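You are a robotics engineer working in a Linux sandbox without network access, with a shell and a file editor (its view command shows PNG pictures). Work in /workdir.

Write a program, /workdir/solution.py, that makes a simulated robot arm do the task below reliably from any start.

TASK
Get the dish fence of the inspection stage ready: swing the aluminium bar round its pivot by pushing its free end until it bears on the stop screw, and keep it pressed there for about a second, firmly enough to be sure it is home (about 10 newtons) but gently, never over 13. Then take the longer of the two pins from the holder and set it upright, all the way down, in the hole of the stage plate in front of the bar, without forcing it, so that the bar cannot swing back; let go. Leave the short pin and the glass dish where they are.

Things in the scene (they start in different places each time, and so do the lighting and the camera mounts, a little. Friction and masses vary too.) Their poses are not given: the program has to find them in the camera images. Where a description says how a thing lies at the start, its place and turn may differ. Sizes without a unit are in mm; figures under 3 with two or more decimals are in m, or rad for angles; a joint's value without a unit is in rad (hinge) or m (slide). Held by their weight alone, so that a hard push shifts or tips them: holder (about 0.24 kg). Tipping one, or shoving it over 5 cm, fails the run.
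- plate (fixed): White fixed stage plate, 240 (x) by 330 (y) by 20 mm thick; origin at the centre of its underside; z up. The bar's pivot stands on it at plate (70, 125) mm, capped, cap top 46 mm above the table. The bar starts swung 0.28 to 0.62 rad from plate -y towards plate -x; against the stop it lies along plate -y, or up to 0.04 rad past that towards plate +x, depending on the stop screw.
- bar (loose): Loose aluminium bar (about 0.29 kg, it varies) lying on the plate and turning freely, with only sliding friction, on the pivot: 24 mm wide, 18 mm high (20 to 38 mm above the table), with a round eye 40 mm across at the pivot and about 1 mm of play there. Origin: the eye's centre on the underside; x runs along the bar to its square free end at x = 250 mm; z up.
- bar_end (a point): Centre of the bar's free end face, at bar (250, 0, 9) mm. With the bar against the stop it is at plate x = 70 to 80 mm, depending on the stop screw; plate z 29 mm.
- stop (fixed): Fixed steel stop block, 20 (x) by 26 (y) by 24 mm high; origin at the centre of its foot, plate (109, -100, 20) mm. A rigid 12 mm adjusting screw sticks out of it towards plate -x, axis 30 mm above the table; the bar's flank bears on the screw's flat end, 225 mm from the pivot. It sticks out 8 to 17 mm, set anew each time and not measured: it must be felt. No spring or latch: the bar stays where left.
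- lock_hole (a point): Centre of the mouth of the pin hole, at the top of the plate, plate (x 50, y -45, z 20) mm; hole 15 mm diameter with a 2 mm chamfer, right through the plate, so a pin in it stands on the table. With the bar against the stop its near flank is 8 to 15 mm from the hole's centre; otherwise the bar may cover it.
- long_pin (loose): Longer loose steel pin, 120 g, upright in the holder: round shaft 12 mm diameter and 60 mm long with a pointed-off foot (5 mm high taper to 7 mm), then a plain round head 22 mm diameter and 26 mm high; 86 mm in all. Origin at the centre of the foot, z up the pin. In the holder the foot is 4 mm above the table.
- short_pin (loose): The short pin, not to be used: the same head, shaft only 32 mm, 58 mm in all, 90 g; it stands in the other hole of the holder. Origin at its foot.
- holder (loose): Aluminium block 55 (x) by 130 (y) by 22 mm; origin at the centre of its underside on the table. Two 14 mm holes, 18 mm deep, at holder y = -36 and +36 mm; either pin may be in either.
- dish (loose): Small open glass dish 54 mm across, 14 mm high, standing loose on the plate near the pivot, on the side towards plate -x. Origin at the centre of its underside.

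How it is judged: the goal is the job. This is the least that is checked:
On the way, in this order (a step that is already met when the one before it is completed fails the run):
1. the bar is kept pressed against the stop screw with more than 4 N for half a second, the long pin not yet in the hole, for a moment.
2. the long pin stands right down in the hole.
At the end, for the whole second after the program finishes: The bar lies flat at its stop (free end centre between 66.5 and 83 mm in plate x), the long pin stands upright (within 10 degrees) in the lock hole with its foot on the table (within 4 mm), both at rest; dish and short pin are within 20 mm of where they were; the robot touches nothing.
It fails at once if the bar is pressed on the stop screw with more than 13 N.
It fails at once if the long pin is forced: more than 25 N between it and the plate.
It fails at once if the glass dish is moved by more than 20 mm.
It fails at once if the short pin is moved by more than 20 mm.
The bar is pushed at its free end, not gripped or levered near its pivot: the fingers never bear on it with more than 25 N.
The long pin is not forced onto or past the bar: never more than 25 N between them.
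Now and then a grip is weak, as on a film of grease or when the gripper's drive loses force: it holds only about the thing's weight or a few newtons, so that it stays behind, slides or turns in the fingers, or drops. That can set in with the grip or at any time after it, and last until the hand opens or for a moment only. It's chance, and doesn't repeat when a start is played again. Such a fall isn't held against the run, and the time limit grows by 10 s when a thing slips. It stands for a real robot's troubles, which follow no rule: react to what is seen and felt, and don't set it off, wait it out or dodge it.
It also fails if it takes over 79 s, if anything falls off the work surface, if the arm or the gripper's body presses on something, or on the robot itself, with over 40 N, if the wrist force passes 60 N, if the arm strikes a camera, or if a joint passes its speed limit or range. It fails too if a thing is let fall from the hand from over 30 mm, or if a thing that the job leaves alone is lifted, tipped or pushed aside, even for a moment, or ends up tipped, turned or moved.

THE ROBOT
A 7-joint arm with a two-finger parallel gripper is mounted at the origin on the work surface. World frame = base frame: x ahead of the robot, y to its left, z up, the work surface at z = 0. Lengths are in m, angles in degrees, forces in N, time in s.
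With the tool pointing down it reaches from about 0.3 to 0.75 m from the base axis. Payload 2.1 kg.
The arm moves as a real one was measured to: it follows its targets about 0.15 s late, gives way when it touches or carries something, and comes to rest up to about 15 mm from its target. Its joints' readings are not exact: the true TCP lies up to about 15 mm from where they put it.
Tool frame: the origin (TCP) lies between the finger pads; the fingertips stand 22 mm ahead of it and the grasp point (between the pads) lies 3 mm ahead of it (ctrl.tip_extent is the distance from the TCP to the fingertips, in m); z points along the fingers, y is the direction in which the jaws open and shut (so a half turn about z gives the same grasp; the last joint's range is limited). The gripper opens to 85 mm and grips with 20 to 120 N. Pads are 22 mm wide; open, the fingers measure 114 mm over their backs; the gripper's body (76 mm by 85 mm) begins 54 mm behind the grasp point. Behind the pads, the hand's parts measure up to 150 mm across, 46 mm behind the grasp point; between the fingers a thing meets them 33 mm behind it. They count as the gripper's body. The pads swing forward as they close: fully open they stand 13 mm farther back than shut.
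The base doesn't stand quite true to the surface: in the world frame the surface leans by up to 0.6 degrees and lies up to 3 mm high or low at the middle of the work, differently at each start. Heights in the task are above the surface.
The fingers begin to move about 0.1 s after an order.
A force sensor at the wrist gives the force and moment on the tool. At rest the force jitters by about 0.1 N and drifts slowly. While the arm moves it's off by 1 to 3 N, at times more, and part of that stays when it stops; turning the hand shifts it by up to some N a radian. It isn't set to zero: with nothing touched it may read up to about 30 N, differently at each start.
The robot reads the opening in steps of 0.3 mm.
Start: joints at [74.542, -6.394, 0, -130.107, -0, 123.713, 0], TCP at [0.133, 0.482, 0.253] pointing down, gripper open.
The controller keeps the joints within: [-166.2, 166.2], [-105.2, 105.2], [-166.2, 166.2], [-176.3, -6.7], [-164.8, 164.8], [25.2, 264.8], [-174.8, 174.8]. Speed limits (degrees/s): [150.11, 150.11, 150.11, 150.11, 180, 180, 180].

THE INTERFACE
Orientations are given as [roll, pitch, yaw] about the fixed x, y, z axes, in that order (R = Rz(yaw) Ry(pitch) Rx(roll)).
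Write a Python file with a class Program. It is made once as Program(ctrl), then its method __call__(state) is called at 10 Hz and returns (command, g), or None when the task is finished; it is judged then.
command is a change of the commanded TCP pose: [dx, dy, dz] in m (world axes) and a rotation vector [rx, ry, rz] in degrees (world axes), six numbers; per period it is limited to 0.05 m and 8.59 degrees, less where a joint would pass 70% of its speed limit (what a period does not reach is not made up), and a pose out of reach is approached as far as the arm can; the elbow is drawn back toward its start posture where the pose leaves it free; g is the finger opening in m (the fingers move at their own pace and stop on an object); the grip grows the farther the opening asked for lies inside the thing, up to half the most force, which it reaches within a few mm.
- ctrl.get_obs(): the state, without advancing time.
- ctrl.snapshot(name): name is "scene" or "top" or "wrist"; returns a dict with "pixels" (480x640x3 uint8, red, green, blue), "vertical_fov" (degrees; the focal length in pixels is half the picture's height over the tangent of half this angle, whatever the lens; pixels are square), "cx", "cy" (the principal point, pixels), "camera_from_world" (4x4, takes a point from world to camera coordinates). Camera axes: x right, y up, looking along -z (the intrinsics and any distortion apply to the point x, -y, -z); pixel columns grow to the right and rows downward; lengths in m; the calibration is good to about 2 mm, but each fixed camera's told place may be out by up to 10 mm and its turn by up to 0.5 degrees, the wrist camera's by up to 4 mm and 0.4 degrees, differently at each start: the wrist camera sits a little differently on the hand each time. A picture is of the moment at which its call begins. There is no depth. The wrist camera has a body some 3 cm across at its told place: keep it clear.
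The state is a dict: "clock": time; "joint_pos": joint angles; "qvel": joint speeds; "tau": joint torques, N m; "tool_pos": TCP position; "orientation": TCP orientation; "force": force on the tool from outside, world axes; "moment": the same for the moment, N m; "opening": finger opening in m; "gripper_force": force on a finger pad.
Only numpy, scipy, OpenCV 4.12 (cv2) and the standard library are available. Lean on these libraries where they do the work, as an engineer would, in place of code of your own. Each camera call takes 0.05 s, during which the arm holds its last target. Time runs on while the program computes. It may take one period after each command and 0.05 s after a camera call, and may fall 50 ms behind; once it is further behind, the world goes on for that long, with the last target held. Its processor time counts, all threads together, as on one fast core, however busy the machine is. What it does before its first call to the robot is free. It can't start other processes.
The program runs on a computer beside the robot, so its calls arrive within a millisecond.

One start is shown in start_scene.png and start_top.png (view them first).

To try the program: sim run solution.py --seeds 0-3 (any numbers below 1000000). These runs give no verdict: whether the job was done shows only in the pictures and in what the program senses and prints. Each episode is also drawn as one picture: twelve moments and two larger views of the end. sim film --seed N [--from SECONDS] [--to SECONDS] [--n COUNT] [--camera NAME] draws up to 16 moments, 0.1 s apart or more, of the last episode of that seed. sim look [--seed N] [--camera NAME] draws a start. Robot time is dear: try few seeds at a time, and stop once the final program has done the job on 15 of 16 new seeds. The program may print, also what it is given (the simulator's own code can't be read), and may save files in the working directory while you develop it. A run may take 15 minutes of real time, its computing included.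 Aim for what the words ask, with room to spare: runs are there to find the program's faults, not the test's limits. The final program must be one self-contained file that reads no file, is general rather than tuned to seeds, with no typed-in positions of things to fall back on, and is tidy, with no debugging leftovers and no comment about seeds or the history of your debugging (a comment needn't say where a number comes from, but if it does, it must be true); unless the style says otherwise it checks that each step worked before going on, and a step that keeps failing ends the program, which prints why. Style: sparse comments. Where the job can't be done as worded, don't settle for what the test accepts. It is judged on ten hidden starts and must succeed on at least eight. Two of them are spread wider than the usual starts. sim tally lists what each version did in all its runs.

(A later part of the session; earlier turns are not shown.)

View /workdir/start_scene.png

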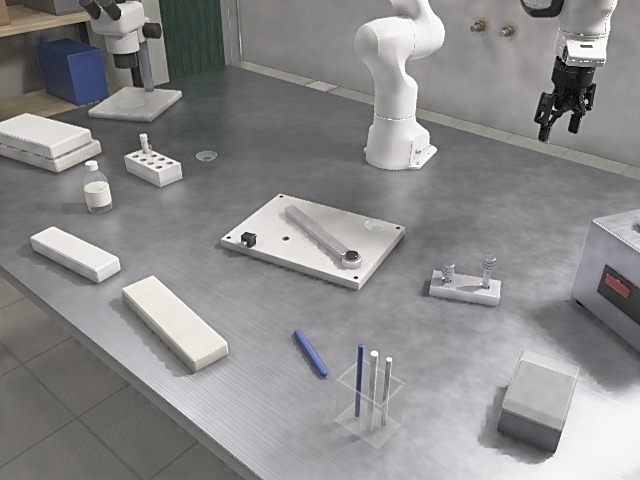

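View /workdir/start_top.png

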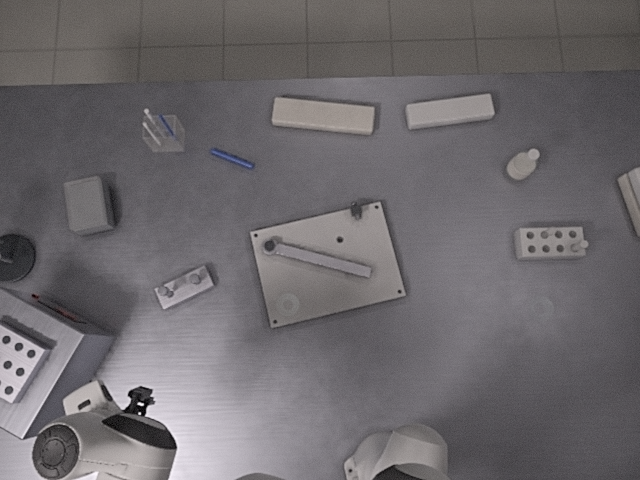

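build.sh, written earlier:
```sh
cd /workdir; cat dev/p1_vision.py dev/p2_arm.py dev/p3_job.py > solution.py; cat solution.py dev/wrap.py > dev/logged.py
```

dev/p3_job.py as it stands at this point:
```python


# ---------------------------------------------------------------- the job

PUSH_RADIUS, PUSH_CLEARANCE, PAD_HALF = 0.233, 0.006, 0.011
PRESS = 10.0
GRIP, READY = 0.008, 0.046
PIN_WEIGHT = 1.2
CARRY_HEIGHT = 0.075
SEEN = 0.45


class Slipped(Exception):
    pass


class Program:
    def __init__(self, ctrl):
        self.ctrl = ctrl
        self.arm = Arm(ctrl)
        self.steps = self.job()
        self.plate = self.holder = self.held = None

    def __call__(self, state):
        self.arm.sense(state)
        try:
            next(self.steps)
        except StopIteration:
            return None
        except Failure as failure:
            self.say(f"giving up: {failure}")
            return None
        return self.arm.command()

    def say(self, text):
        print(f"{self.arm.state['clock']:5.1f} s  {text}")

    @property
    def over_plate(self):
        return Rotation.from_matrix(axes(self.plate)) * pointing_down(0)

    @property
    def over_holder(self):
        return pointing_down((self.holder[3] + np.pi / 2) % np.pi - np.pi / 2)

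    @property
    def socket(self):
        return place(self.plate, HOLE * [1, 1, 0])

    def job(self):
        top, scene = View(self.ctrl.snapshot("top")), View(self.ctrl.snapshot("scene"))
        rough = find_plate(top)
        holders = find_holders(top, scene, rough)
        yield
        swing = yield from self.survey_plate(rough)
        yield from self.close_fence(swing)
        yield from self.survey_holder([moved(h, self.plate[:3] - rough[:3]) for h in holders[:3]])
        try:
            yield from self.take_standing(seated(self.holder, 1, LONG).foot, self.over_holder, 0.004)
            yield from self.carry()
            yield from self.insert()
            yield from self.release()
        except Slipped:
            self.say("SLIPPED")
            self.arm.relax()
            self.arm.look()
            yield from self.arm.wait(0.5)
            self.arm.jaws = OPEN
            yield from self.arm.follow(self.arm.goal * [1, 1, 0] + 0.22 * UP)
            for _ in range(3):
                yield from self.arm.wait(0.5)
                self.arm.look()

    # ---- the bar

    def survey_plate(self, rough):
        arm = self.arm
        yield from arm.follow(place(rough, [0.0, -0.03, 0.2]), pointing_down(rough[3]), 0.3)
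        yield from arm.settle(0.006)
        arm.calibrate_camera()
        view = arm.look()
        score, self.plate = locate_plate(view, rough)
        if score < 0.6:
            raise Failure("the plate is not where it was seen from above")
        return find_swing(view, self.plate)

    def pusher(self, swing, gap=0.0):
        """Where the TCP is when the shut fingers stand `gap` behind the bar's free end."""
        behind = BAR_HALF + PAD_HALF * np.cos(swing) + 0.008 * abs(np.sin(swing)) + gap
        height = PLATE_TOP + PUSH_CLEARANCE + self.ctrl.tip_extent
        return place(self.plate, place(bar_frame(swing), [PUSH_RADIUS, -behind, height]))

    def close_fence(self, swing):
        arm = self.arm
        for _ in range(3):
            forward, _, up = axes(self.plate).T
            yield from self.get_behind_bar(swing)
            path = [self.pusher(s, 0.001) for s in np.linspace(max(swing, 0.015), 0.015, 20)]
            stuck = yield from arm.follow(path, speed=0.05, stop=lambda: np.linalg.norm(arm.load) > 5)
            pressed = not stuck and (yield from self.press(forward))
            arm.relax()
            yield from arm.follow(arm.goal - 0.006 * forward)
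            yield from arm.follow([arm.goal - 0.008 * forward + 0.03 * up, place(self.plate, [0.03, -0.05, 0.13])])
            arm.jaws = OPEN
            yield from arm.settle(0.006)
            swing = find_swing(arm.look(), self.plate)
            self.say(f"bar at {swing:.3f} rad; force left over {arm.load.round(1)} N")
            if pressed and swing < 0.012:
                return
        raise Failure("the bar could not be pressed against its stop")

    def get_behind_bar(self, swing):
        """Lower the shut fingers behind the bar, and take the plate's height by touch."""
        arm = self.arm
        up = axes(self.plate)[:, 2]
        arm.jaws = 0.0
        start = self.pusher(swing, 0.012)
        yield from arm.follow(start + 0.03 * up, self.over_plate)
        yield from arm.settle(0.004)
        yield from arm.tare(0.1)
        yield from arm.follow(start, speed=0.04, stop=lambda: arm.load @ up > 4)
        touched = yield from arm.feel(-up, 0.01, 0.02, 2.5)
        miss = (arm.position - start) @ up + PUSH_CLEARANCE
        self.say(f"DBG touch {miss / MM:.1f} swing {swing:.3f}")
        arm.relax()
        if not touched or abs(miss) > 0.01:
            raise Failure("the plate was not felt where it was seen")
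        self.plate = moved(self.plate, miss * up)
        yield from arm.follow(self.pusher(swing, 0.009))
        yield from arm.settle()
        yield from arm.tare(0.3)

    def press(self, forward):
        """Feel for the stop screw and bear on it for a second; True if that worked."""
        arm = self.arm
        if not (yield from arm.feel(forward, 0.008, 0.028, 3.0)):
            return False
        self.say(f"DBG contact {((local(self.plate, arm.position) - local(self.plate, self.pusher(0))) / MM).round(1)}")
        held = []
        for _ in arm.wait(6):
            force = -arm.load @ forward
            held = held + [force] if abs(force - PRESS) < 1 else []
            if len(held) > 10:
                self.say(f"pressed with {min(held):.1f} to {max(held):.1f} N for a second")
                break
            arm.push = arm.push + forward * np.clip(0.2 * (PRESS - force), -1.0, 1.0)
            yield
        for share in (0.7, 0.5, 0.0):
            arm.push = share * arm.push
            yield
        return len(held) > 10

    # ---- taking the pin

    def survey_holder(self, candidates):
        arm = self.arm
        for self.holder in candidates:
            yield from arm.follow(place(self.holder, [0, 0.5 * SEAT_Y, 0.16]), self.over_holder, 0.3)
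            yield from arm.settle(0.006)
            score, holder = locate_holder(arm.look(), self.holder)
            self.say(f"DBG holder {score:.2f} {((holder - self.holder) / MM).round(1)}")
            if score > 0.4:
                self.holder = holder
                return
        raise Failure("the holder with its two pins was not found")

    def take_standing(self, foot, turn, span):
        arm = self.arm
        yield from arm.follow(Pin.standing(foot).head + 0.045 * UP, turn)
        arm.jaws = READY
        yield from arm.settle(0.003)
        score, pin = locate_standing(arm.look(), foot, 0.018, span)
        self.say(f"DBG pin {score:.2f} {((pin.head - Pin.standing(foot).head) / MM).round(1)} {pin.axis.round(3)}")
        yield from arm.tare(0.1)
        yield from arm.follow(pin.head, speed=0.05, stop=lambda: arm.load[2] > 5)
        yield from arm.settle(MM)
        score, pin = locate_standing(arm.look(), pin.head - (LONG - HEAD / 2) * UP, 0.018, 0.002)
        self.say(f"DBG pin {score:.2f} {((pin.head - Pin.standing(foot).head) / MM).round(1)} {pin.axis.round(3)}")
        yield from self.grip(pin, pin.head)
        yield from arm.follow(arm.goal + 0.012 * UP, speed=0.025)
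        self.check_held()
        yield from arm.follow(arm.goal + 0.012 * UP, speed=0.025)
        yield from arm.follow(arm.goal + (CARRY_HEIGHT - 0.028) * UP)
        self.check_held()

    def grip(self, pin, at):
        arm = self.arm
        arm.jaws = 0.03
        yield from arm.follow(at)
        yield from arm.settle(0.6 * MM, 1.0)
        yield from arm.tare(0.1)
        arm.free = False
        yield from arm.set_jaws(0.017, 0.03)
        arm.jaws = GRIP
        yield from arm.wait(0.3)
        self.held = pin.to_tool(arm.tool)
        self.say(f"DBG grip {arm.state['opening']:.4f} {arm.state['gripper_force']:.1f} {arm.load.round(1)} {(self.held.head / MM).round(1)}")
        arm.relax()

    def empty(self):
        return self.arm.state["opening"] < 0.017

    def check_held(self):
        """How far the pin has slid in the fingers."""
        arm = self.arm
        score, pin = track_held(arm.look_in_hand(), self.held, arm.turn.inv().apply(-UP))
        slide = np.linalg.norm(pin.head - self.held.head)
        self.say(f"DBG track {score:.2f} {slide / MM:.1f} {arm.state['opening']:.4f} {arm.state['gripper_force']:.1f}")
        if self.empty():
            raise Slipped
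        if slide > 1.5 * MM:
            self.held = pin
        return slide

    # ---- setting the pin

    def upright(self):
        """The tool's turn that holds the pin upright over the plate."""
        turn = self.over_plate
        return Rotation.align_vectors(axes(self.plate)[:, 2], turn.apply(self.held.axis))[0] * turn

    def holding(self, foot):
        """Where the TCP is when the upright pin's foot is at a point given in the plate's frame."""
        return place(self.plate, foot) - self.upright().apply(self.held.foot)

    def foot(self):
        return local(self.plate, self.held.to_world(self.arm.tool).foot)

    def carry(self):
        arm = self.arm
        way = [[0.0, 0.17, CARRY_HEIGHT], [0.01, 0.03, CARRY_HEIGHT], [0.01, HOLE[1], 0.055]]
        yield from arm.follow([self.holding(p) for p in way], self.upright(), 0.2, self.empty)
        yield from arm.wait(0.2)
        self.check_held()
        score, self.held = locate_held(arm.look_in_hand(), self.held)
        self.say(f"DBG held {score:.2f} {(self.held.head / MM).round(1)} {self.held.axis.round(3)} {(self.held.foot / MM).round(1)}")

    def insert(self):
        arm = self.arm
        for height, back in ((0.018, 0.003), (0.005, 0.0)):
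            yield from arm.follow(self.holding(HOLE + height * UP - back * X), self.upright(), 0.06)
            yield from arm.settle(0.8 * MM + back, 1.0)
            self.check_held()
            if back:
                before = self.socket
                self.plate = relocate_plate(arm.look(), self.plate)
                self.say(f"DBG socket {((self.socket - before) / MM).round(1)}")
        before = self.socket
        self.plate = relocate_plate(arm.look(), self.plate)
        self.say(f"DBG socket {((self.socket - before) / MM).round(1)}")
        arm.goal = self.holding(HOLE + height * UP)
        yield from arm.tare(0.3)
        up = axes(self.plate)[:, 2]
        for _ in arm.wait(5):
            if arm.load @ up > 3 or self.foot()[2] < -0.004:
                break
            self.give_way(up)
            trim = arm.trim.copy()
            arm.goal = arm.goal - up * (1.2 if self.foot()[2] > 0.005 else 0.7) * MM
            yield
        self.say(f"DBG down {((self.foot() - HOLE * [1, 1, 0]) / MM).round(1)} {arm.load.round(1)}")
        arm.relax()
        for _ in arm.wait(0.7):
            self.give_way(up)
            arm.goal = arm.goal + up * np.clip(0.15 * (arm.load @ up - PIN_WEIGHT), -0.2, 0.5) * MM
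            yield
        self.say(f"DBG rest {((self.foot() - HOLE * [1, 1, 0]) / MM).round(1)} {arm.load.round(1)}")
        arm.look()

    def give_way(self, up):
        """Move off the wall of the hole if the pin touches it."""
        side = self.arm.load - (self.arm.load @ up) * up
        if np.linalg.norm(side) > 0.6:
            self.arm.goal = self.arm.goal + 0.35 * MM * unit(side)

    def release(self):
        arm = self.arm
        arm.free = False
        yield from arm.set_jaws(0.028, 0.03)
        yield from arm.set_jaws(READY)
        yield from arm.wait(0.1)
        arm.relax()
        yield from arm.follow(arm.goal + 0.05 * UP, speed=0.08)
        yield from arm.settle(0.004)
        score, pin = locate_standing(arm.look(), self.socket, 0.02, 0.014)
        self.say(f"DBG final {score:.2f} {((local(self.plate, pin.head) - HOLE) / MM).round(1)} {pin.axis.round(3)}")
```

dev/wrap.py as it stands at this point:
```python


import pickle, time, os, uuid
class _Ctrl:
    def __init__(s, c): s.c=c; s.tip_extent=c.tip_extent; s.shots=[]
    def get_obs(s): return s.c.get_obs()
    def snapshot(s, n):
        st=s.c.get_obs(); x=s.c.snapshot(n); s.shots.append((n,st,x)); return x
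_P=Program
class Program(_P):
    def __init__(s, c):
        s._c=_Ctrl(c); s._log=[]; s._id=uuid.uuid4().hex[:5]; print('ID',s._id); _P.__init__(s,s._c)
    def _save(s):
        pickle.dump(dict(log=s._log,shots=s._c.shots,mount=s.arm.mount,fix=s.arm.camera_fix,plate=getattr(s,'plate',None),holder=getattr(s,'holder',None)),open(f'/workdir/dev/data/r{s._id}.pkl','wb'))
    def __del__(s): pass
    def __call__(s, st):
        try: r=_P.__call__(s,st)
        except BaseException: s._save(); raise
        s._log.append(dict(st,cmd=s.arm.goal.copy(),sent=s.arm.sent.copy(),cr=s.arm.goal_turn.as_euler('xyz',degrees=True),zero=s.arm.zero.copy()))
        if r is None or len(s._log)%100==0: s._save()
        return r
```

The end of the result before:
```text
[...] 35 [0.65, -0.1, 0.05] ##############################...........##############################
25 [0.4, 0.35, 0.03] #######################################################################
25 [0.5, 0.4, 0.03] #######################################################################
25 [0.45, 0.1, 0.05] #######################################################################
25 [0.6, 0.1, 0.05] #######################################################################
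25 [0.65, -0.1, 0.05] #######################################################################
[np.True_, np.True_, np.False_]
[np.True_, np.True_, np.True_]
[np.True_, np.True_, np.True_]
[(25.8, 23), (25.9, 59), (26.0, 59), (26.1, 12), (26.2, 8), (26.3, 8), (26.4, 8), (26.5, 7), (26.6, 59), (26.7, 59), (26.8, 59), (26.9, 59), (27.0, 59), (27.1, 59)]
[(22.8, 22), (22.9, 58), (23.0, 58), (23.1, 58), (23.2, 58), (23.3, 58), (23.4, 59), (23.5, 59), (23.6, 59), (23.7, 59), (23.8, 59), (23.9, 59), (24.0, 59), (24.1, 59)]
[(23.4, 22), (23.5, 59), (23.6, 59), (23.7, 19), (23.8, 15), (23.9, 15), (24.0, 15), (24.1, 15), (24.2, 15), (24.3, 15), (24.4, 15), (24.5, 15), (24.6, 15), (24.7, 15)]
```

```bash
cd /workdir/dev; python3 - <<'E'
s=open('p3_job.py').read()
s=s.replace('''CARRY_HEIGHT = 0.075
SEEN = 0.45


class Slipped(Exception):
    pass
''','''CARRY_HEIGHT = 0.08
SEEN = 0.45
# Points on the outside of the hand, in the tool frame: fingertips, knuckles, body, camera.
HAND = MM * np.array([[x, y, z] for xs, ys, z in [((-11, 11), (-29, -18, 18, 29), 20), ((-14, 14), (-38, 38), -12),
                                                  ((-20, 20), (-62, 0, 62), -43), ((-43, 43), (-43, 0, 43), -51),
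                                                  ((-43, 43), (-43, 0, 43), -90), ((-100,), (-15, 15), -110)]
                      for x in xs for y in ys])


class Slipped(Exception):
    """The pin is not, or no longer, properly in the fingers."""
''')
a=s.index('        try:\n            yield from self.take_standing');b=s.index('    # ---- the bar')
s=s[:a]+'''        yield from self.lock_fence()

    def lock_fence(self):
        pin = yield from self.inspect(self.seat, self.over_holder, 0.055)
        for _ in range(5):
            try:
                pin = pin or (yield from self.find_pin())
                yield from (self.take_standing if angle(pin.axis, UP) < 25 else self.take_lying)(pin)
                yield from self.set_pin()
            except Slipped as slip:
                self.say(f"{slip}; trying again")
            yield from self.let_go()
            pin = yield from self.find_pin()
            view = self.arm.look()
            if np.hypot(*(pin.foot - self.socket)[:2]) < 0.01 and angle(pin.axis, UP) < 25:
                self.plate = relocate_plate(view, self.plate)
                off_centre = np.hypot(*(local(self.plate, pin.head) - HOLE)[:2])
                self.say(f"pin in the hole, its head {off_centre / MM:.1f} mm off centre")
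                if off_centre < 0.006:
                    if find_swing(view, self.plate) > HOME:
                        yield from self.close_fence(find_swing(view, self.plate))
                        pin = None
                    self.say("done")
                    return
        raise Failure("the pin could not be set upright in the hole")

'''+s[b:]
s=s.replace('''    def job(self):''','''    @property
    def seat(self):
        return seated(self.holder, 1, LONG).foot

    def job(self):''')
s=s.replace('''            swing = find_swing(arm.look(), self.plate)
''','''            view = arm.look()
            swing = find_swing(view, relocate_plate(view, self.plate))
''').replace("swing < 0.012","swing < HOME").replace("PRESS = 10.0\n","PRESS = 10.0\nHOME = 0.02  # the most swing that the camera may show with the bar at its stop\n")
a=s.index('    def take_standing')
s=s[:a]+'''    def inspect(self, foot, turn, lean):
        """The pin if it stands in the hole whose bottom is at `foot`."""
        arm = self.arm
        yield from arm.follow(Pin.standing(foot).head + 0.05 * UP, turn)
        arm.jaws = READY
        yield from arm.settle(0.004)
        score, pin = locate_standing(arm.look(), foot, lean)
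        self.say(f"DBG inspect {score:.2f} {((pin.head - Pin.standing(foot).head) / MM).round(1)} {pin.axis.round(3)}")
        return pin if score > SEEN else None

    def find_pin(self):
        """Look for the pin where the hand lost or left it, then farther afield."""
        arm = self.arm
        here = arm.goal * [1, 1, 0]
        for foot, turn in ((self.socket, self.over_plate), (self.seat, self.over_holder)):
            if np.hypot(*(foot - here)[:2]) < 0.07 and (pin := (yield from self.inspect(foot, turn, 0.22))):
                return pin
        arm.jaws = OPEN
        for offset in ((0.04, 0), (0.16, 0), (0.04, -0.2), (-0.1, 0), (0.04, 0.2)):
            spot = here + [*offset, 0.19]
            spot[:2] *= np.clip(np.hypot(*spot[:2]), 0.35, 0.7) / np.hypot(*spot[:2])
            yield from arm.follow([arm.goal * [1, 1, 0] + max(arm.goal[2], 0.13) * UP, spot], pointing_down(0))
            yield from arm.settle(0.006)
            score, pin = find_lying(arm.look(), Terrain(self.plate, self.holder))
            self.say(f"DBG lying {score:.2f} {(local(self.plate, pin.head) / MM).round(1)} {pin.axis.round(3)}")
            if score > SEEN:
                return pin
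        raise Failure("the pin is nowhere to be seen")

    def take_standing(self, pin):
        arm = self.arm
        axis = pin.axis if angle(pin.axis, UP) > 4 else UP
        turn = Rotation.align_vectors(axis, arm.goal_turn.apply(-UP))[0] * arm.goal_turn
        if axis is not UP:
            yield from arm.follow(pin.head + 0.045 * axis, turn)
            yield from arm.settle(0.003)
        yield from arm.tare(0.1)
        if (yield from arm.follow(pin.head, turn, 0.05, lambda: arm.load[2] > 6)):
            raise Slipped("the fingers met something on the way to the pin")
        yield from arm.settle(1.5 * MM)
        score, seen = refine_pin(arm.look(), pin, SUNK)
        self.say(f"DBG close {score:.2f} {((seen.head - pin.head) / MM).round(1)} {seen.axis.round(3)}")
        if score < SEEN:
            raise Slipped("the pin is not between the fingers")
        yield from self.grip(seen, seen.head)
        start = arm.goal
        yield from arm.follow(start + 0.012 * axis, speed=0.025)
        if self.check_held() > 0.004 or self.weak():
            yield from arm.follow(start + max(0.001, 0.012 - self.slid) * 0 * axis + self.slid * axis, speed=0.025)
            raise Slipped("the grip is too weak to draw the pin")
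        yield from arm.follow(start + 0.026 * axis, speed=0.025)
        yield from arm.follow(arm.goal + (CARRY_HEIGHT - 0.03) * UP, stop=self.empty)

    def plan_pickup(self, pin):
        """A grip on a lying pin's head with the hand tilted, so that tilting it back stands the pin up."""
        terrain = Terrain(self.plate, self.holder)
        yaw, rise = np.arctan2(pin.axis[1], pin.axis[0]), np.arcsin(pin.axis[2])
        for skew in np.radians([45, 52, 38, 58]):
            tilt = np.pi / 2 - skew - rise
            for twist in (0, 0.12, -0.12):
                turn = pointing_down(yaw + twist, tilt)
                hand = turn.apply(HAND)
                at = pin.head - turn.apply([0.0, 0.0, 0.01])
                at[2] = pin.head[2] - HEAD_R + 0.003 - hand[:, 2].min()
                clear = (at + hand)[:, 2] - terrain.height(at + hand) > np.where(HAND[:, 2] > 0, -0.001, 0.006)
                if clear.all() and self.arm.can_reach(at, turn):
                    return at, turn
        raise Failure("the pin lies where the hand cannot get at it")

    def take_lying(self, pin):
        arm = self.arm
        at, turn = self.plan_pickup(pin)
        yield from arm.follow([at * [1, 1, 0] + 0.16 * UP], turn)
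        arm.jaws = NARROW
        yield from arm.follow(at + 0.035 * UP)
        yield from arm.settle(0.003)
        view = arm.look()
        turned = [Pin(pin.head, rot_z(a) @ pin.axis) for a in np.arange(-0.09, 0.1, 0.03)]
        _, seen = fit_pin(view, turned, grid(0.0008, 0.012, 0.012))
        score, seen = refine_pin(view, seen)
        self.say(f"DBG near {score:.2f} {((seen.head - pin.head) / MM).round(1)} {seen.axis.round(3)}")
        if score < SEEN:
            raise Slipped("the pin has rolled on")
        at = at + seen.head - pin.head
        yield from arm.follow(at + 0.025 * UP)
        yield from arm.settle()
        yield from arm.tare(0.2)
        if not (yield from arm.follow(at + 0.004 * UP, speed=0.03, stop=lambda: arm.load[2] > 4)):
            yield from arm.feel(-UP, 0.01, 0.016, 2.5)
        arm.relax()
        self.say(f"DBG ground {(arm.goal - at)[2] / MM:.1f}")
        if arm.goal[2] - at[2] > 0.005:
            raise Slipped("the fingers met something on the way to the pin")
        yield from arm.follow(arm.goal + 0.003 * UP)
        yield from arm.settle()
        score, close = refine_pin(arm.look(), seen)
        self.say(f"DBG close {score:.2f} {((close.head - seen.head) / MM).round(1)} {close.axis.round(3)}")
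        seen = close if score > SEEN else seen
        jaw = turn.apply(Y)
        yield from self.grip(seen, arm.goal + jaw * (jaw @ (seen.head - arm.goal)))
        yield from arm.follow(arm.goal * [1, 1, 0] + 0.16 * UP, speed=0.12, stop=self.empty)

    def grip(self, pin, at):
        arm = self.arm
        arm.jaws = 0.03
        yield from arm.follow(at)
        yield from arm.settle(0.7 * MM, 1.0)
        arm.free = False
        yield from arm.set_jaws(0.017, 0.03)
        arm.jaws = GRIP
        yield from arm.wait(0.3)
        arm.relax()
        self.held = pin.to_tool(arm.tool)
        self.say(f"DBG grip {arm.state['opening']:.4f} {arm.state['gripper_force']:.1f} {arm.load.round(1)} {(self.held.head / MM).round(1)}")
        self.held = Pin(self.held.head * [1, 0, 1], self.held.axis * [1, 0, 1])
        if self.empty() or self.weak() or arm.state["opening"] > 0.026:
            raise Slipped("the grip is weak or off the head")

    def empty(self):
        return self.arm.state["opening"] < 0.017

    def weak(self):
        return self.arm.state["gripper_force"] < 30

    def check_held(self):
        """Keep track of the pin in the fingers; returns how far it has slid."""
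        arm = self.arm
        if self.empty():
            raise Slipped("the pin has dropped")
        view = arm.look_in_hand()
        score, shift = track_held(view, self.held, arm.turn.inv().apply(-UP))
        pin = Pin(self.held.head + shift, self.held.axis)
        self.say(f"DBG track {score:.2f} {(shift / MM).round(1)} {arm.state['opening']:.4f} {arm.state['gripper_force']:.1f}")
        if score < SEEN:
            score, pin = best_of(locate_held(view, p) for p in (pin, self.held))
        slid = np.linalg.norm(pin.head - self.held.head) if score > SEEN else 0.0
        if score > SEEN:
            self.held = pin
        return slid

    def let_go(self):
        arm = self.arm
        yield from arm.wait(0.1)
        arm.free = False
        yield from arm.set_jaws(max(0.028, arm.state["opening"]), 0.03)
        yield from arm.set_jaws(READY if arm.turn.apply(-UP)[2] > 0.95 else NARROW)
        yield from arm.wait(0.1)
        arm.relax()
        yield from arm.follow(arm.goal + max(0.0, self.plate[2] + 0.123 - arm.goal[2]) * UP, speed=0.08)

    # ---- setting the pin

    def upright(self):
        """The tool's turn that holds the pin upright over the plate."""
        turn = self.over_plate
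        return Rotation.align_vectors(axes(self.plate)[:, 2], turn.apply(self.held.axis))[0] * turn

    def holding(self, foot):
        """Where the TCP is when the upright pin's foot is at a point given in the plate's frame."""
        return place(self.plate, foot) - self.upright().apply(self.held.foot)

    def foot(self):
        return local(self.plate, self.held.to_world(self.arm.tool).foot)

    def set_pin(self):
        arm = self.arm
        self.check_held()
        way = [p for p in ([0.0, 0.17, CARRY_HEIGHT], [0.0, 0.03, CARRY_HEIGHT]) if p[1] < self.foot()[1]]
        for offset in (0.0, -0.003, 0.003):
            yield from self.stage(way)
            yield from self.aim(offset)
            if (yield from self.lower()):
                return
            self.say("the pin did not go down")
            yield from arm.follow(arm.goal + 0.015 * UP, stop=self.empty)
            way = []
        raise Failure("the pin does not go into the hole")

    def stage(self, way):
        """Bring the pin over bare plate short of the hole, where its foot shows clearly."""
        arm = self.arm
        points = [self.holding(p) for p in way + [[0.005, HOLE[1], 0.05]]]
        yield from arm.follow(points, self.upright(), 0.2, self.empty)
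        yield from arm.wait(0.2)
        self.check_held()
        score, pin = locate_held(arm.look_in_hand(), self.held)
        self.say(f"DBG held {score:.2f} {(pin.head / MM).round(1)} {pin.axis.round(3)} {(pin.foot / MM).round(1)}")
        if score > SEEN:
            self.held = pin

    def aim(self, offset):
        arm = self.arm
        for back, height, tolerance in ((0.006, 0.016, 0.003), (0.0, 0.006, MM)):
            foot = HOLE + (offset - back) * X + height * UP
            yield from arm.follow(self.holding(foot), self.upright(), 0.06, self.empty)
            yield from arm.settle(tolerance, 1.0)
            self.check_held()
            before = self.socket
            self.plate = relocate_plate(arm.look(), self.plate)
            self.say(f"DBG socket {((self.socket - before) / MM).round(1)}")
        arm.goal = self.holding(foot)

    def lower(self):
        """Lower the pin until it stands on something, and take the load off it; True if it is right down."""
        arm = self.arm
        up = axes(self.plate)[:, 2]
        yield from arm.tare(0.3)
        for _ in arm.wait(6):
            if arm.load @ up > 3 or self.foot()[2] < -0.006 or self.empty():
                break
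            self.give_way(up)
            arm.goal = arm.goal - up * (1.2 if self.foot()[2] > 0.007 else 0.7) * MM
            yield
        self.say(f"DBG down {((self.foot() - HOLE * [1, 1, 0]) / MM).round(1)} {arm.load.round(1)}")
        arm.relax()
        self.check_held()
        if self.foot()[2] > 0.008:
            return False
        for _ in arm.wait(0.7):
            self.give_way(up)
            arm.goal = arm.goal + up * np.clip(0.15 * (arm.load @ up - PIN_WEIGHT), -0.2, 0.5) * MM
            yield
        self.say(f"DBG rest {((self.foot() - HOLE * [1, 1, 0]) / MM).round(1)} {arm.load.round(1)}")
        return True

    def give_way(self, up):
        """Move off the wall of the hole if the pin touches it."""
        side = self.arm.load - (self.arm.load @ up) * up
        if np.linalg.norm(side) > 0.6:
            self.arm.goal = self.arm.goal + 0.35 * MM * unit(side)
'''
s=s.replace('''        if self.check_held() > 0.004 or self.weak():
            yield from arm.follow(start + max(0.001, 0.012 - self.slid) * 0 * axis + self.slid * axis, speed=0.025)
''','''        slid = self.check_held()
        if slid > 0.004 or self.weak():
            yield from arm.follow(start + min(slid + MM, 0.012) * axis, speed=0.025)
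''')
s=s.replace("GRIP, READY = 0.008, 0.046","GRIP, NARROW, READY = 0.008, 0.036, 0.046")
s=s.replace('''                    if find_swing(view, self.plate) > HOME:
                        yield from self.close_fence(find_swing(view, self.plate))
                        pin = None
''','''                    if find_swing(view, self.plate) > HOME:
                        raise Failure("the bar has left its stop")
''')
open('p3_job.py','w').write(s)
s=open('wrap.py').read()
s=s.replace("        if r is None or len","""        if DROP is not None and r is not None:
            if st['gripper_force']>40 and not hasattr(s,'_t0'): s._t0=st['clock']+DROP[int(abs(s.plate[0])*1e5)%len(DROP)]
            if hasattr(s,'_t0') and s._t0<=st['clock']<s._t0+.25: r=(r[0],.028); print('test drop',st['clock'])
        if r is None or len""").replace("_P=Program","_P=Program\nDROP=None")
open('wrap.py','w').write(s)
E
cat > show.sh <<'E'
grep -v drawn /workdir/dev/out.txt | sed 's/peaks.*limit)//; s/  */ /g; s/DBG //' | grep -v printed
E
sh build.sh; sed 's/^DROP=None/DROP=[2.3,3.0,3.4,3.8]/' logged.py > drop.py; cd ..; sim run dev/drop.py --seeds 1-4 > dev/out.txt; sh dev/show.sh
```

```text
seed 1: ran (62.55 s, 2.6 s of it while the program computed)
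 : {'wrist_N': 10.31, 'joint_speed': 0.71}
 ID b26ae
 8.0 s touch -0.3 swing 0.511
 12.8 s contact [ 1.8 -0.1 -0.1]
 14.7 s pressed with 9.2 to 10.0 N for a second
 16.6 s bar at -0.020 rad; force left over [0.3 0.2 0.4] N
 19.0 s holder 0.44 [ 5.1 6.1 1.6 13.1]
 20.5 s inspect 0.59 [ 0.1 1.1 -0.2] [0.007 0.063 0.998]
 22.1 s close 0.79 [-0.1 1.2 -1.9] [0.012 0.056 0.998]
 24.2 s grip 0.0207 58.5 [-0.1 0.1 1.1] [-0.1 -0.5 0.6]
 24.7 s track 0.80 [ 0. -0. -0.6] 0.0207 58.6
 25.9 s track 0.80 [ 0. -0. -0.] 0.0207 58.6
 test drop 27.6583
 test drop 27.7583
 test drop 27.8583
 28.4 s the pin has dropped; trying again
 30.6 s inspect 0.16 [-15.4 1.4 -1.7] [-0.221 -0.001 0.975]
 32.0 s lying 0.76 [ -3.8 -49.4 29.3] [ 0.323 -0.942 0.089]
 35.7 s near 0.82 [-6. 2.2 -2.1] [ 0.325 -0.939 0.11 ]
 38.9 s ground -3.3
 39.3 s close 0.86 [ 0.3 1.2 -0.2] [ 0.328 -0.939 0.106]
 40.4 s grip 0.0197 59.2 [-0.3 0.1 -1.3] [ 4.6 0.3 16. ]
 41.4 s track 0.84 [0.4 0. 0.5] 0.0197 59.1
 44.4 s track 0.75 [-0.4 0. 0.5] 0.0197 59.1
 44.4 s held 0.70 [ 4.3 0.1 16.4] [ 0.693 0. -0.721] [-46.3 0.1 69.1]
 46.3 s track 0.70 [-0.4 -0. 0.4] 0.0197 59.1
 46.3 s socket [ 1.7 6.6 -0.1]
 47.8 s track 0.78 [ 0. 0. -0.] 0.0197 59.1
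 47.8 s socket [-3.8 1.9 -0. ]
 49.1 s down [-4.2 0.3 18.8] [-0.7 -0.1 3.6]
 49.1 s track 0.75 [ 0.4 0. -0.4] 0.0197 59.2
 49.1 s the pin did not go down
 50.3 s track 0.76 [ 0. 0. -0.] 0.0197 59.1
 50.3 s held 0.81 [ 5.7 -0.1 19.6] [ 0.73 0.005 -0.683] [-47.6 -0.4 69.5]
 52.1 s track 0.79 [-0.4 -0. 0.4] 0.0197 59.1
 52.1 s socket [-0.7 1.6 0. ]
 53.5 s track 0.81 [ 0.4 0. -0.4] 0.0197 59.1
 53.5 s socket [ 1.4 0.3 -0.2]
 54.9 s down [-5.8 0.6 18.3] [-0.6 0.2 3.1]
 54.9 s track 0.76 [ 0. 0. -0.] 0.0197 59.2
 54.9 s the pin did not go down
 56.2 s track 0.77 [ 0. 0. -0.] 0.0197 59.1
 56.2 s held 0.75 [ 6.7 -0.1 21.1] [ 0.724 0.003 -0.69 ] [-46.1 -0.4 71.5]
 58.2 s track 0.78 [ 0. 0. -0.] 0.0197 59.1
 58.2 s socket [-1.8 -0.4 0.1]
 59.6 s track 0.84 [ 0. 0. -0.] 0.0197 59.2
 59.6 s socket [-0. 0.1 0.1]
 60.8 s down [-1.1 1.7 17.6] [-0.6 -0.3 3.1]
 60.8 s track 0.84 [ 0. 0. -0.] 0.0197 59.2
 60.8 s the pin did not go down
 61.2 s giving up: the pin does not go into the hole
seed 2: ran (70.28 s, 4.67 s of it while the program computed)
 : {'wrist_N': 10.04, 'joint_speed': 0.29}
 ID cfcb3
 7.9 s touch 2.0 swing 0.478
 12.8 s contact [ 2.3 0.6 -0.1]
 14.7 s pressed with 9.2 to 10.0 N for a second
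 16.8 s bar at -0.029 rad; force left over [-0.4 -0. 0.1] N
 19.4 s holder 0.57 [ 5. 2.1 1.7 -0. ]
 20.6 s inspect 0.69 [-1.4 0.8 0.7] [-0.005 0.006 1. ]
 22.1 s close 0.89 [-1.4 1.2 0.6] [-0.012 0.003 1. ]
 24.1 s grip 0.0207 58.5 [-0.3 -0.1 2. ] [-0.8 0.1 0.2]
 24.6 s track 0.75 [ 0. -0. -0.] 0.0207 58.6
 25.9 s track 0.77 [ 0. -0. -0.] 0.0207 58.6
 test drop 26.8333
 test drop 26.9333
 test drop 27.0333
 27.5 s the pin has dropped; trying again
 29.8 s lying 0.88 [ 8.3 185.1 13.6] [ 0.172 -0.979 0.106]
 33.6 s near 0.90 [-4.9 1.2 -2.7] [ 0.177 -0.978 0.108]
 35.8 s ground 7.6
 35.8 s the fingers met something on the way to the pin; trying again
 39.5 s lying 0.89 [ 9.7 185.3 12. ] [ 0.177 -0.98 0.088]
 43.4 s near 0.91 [-6.3 1.3 -1.1] [ 0.178 -0.978 0.107]
 45.5 s ground 7.5
 45.5 s the fingers met something on the way to the pin; trying again
 49.2 s lying 0.88 [ 9.5 185.4 13.3] [ 0.183 -0.98 0.079]
 53.0 s near 0.91 [-6.2 1.1 -2.7] [ 0.178 -0.978 0.11 ]
 55.2 s ground 7.7
 55.2 s the fingers met something on the way to the pin; trying again
 58.9 s lying 0.89 [ 9.7 185.4 13.2] [ 0.182 -0.98 0.08 ]
 62.8 s near 0.91 [-6.3 1.1 -2.4] [ 0.179 -0.978 0.108]
 64.8 s ground 8.4
 64.8 s the fingers met something on the way to the pin; trying again
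 68.5 s lying 0.89 [ 9.8 185.3 11.8] [ 0.178 -0.98 0.086]
 68.5 s giving up: the pin could not be set upright in the hole
seed 3: ran (44.93 s, 2.08 s of it while the program computed)
 : {'wrist_N': 10.38, 'joint_speed': 0.71}
 ID 1ff3d
 7.9 s touch 0.8 swing 0.472
 12.2 s contact [0.4 0.3 0.4]
 14.1 s pressed with 9.2 to 10.0 N for a second
 16.1 s bar at -0.008 rad; force left over [-0.2 -0.5 0.3] N
 18.5 s holder 0.57 [ 8. 4.6 -2.8 2.2]
 19.9 s inspect 0.62 [-1.9 1.1 2.7] [-0.049 0.047 0.998]
 21.4 s close 0.79 [-2.7 1.7 3.9] [-0.044 0.02 0.999]
 23.4 s grip 0.0203 58.5 [-0. -0.3 1.4] [-0.7 0.3 0.2]
 23.9 s track 0.62 [-0. 0. -0.6] 0.0203 58.6
 25.2 s track 0.65 [ 0. 0. -0.] 0.0203 58.6
 test drop 26.15
 test drop 26.25
 test drop 26.35
 26.9 s the pin has dropped; trying again
 29.1 s lying 0.89 [ 4.2 106.3 34.5] [ 0.097 -0.985 0.142]
 33.3 s near 0.87 [-4.6 3.4 -3.2] [ 0.11 -0.985 0.131]
 36.3 s ground -3.7
 36.8 s close 0.91 [0.3 1.1 0.3] [ 0.111 -0.985 0.13 ]
 37.8 s grip 0.0197 58.7 [ 0.2 0.1 -0.9] [ 3.1 -0.6 15.4]
 38.8 s track 0.80 [0.4 0. 0.5] 0.0197 58.7
 41.8 s track 0.71 [-0.4 -0. 0.5] 0.0197 58.7
 41.8 s held 0.78 [ 6.1 -0.4 22.9] [ 0.796 -0. -0.606] [-52. -0.3 67.1]
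 43.6 s giving up: the arm does not get to [ 0.582 -0.141 0.119]
seed 4: ran (43.92 s, 1.77 s of it while the program computed)
 : {'wrist_N': 10.25, 'joint_speed': 0.59}
 ID db26b
 8.2 s touch -1.8 swing 0.481
 12.5 s contact [-2.8 0.3 -0.6]
 14.3 s pressed with 9.1 to 10.0 N for a second
 16.3 s bar at 0.001 rad; force left over [-0.3 -0.2 -0.4] N
 18.5 s holder 0.42 [ 3.6 6.1 -1.5 20.3]
 20.1 s inspect 0.48 [-3.2 2.1 5.8] [-0.012 0.016 1. ]
 21.7 s close 0.55 [ 1.7 1. -5.3] [-0.007 0.012 1. ]
 23.3 s grip 0.0207 58.5 [-0.2 -0.4 1.3] [-0.1 -0.3 -0.3]
 23.8 s track 0.62 [ 0. -0. -0.6] 0.0207 58.6
 25.0 s track 0.72 [ 0. 0. -0.] 0.0207 58.6
 test drop 26.8583
 test drop 26.9583
 27.4 s track 0.59 [ 0.6 -0. 23.4] 0.0183 58.5
 27.4 s held 0.63 [ 1.9 0.1 22.5] [-0.44 -0.004 -0.898] [34.1 0.4 88. ]
 29.0 s track 0.71 [ -6. 0. -11.8] 0.0183 58.5
 29.0 s socket [-2.4 -3.8 0.5]
 30.5 s track 0.69 [ 0.3 -0. 0.5] 0.0183 58.9
 30.5 s socket [ 0.1 0.4 -0.3]
 31.4 s down [ 2. 0.7 25.4] [ 1.5 -0.7 3.7]
 31.4 s track 0.71 [-0. 0. -0.] 0.0183 59.5
 31.4 s the pin did not go down
 32.6 s track 0.71 [-0.3 0. -0.5] 0.0183 58.5
 32.6 s held 0.65 [-3.4 -0.1 11.5] [-0.421 -0.006 -0.907] [27.4 0.3 77.7]
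 34.0 s track 0.71 [-0.2 0. -0.5] 0.0183 58.5
 34.0 s socket [-0.1 -0. -0.2]
 35.4 s track 0.65 [ 3.5 -0. 7.6] 0.0183 59.2
 35.4 s socket [0.4 0.3 0.3]
 36.8 s down [-1.9 0.6 19.3] [ 1.2 -0.4 4.3]
 36.8 s track 0.70 [-0.3 0. -0.5] 0.0183 59.4
 36.8 s the pin did not go down
 38.1 s track 0.75 [-4.1 0. -8.7] 0.0183 58.5
 38.1 s held 0.68 [-3.5 -0.2 11.1] [-0.425 -0.01 -0.905] [27.5 0.6 77.2]
 39.6 s track 0.74 [-0. 0. -0.] 0.0183 58.5
 39.6 s socket [-0. 0. 0.2]
 41.0 s track 0.67 [ 2. -0. 4.4] 0.0183 59.1
 41.0 s socket [-0.1 0.3 0.3]
 42.2 s down [ 2.7 -0.2 21.7] [1.1 0.2 3.4]
 42.2 s track 0.68 [-0. 0. -0.] 0.0183 59.4
 42.2 s the pin did not go down
 42.6 s giving up: the pin does not go into the hole
4 run
```

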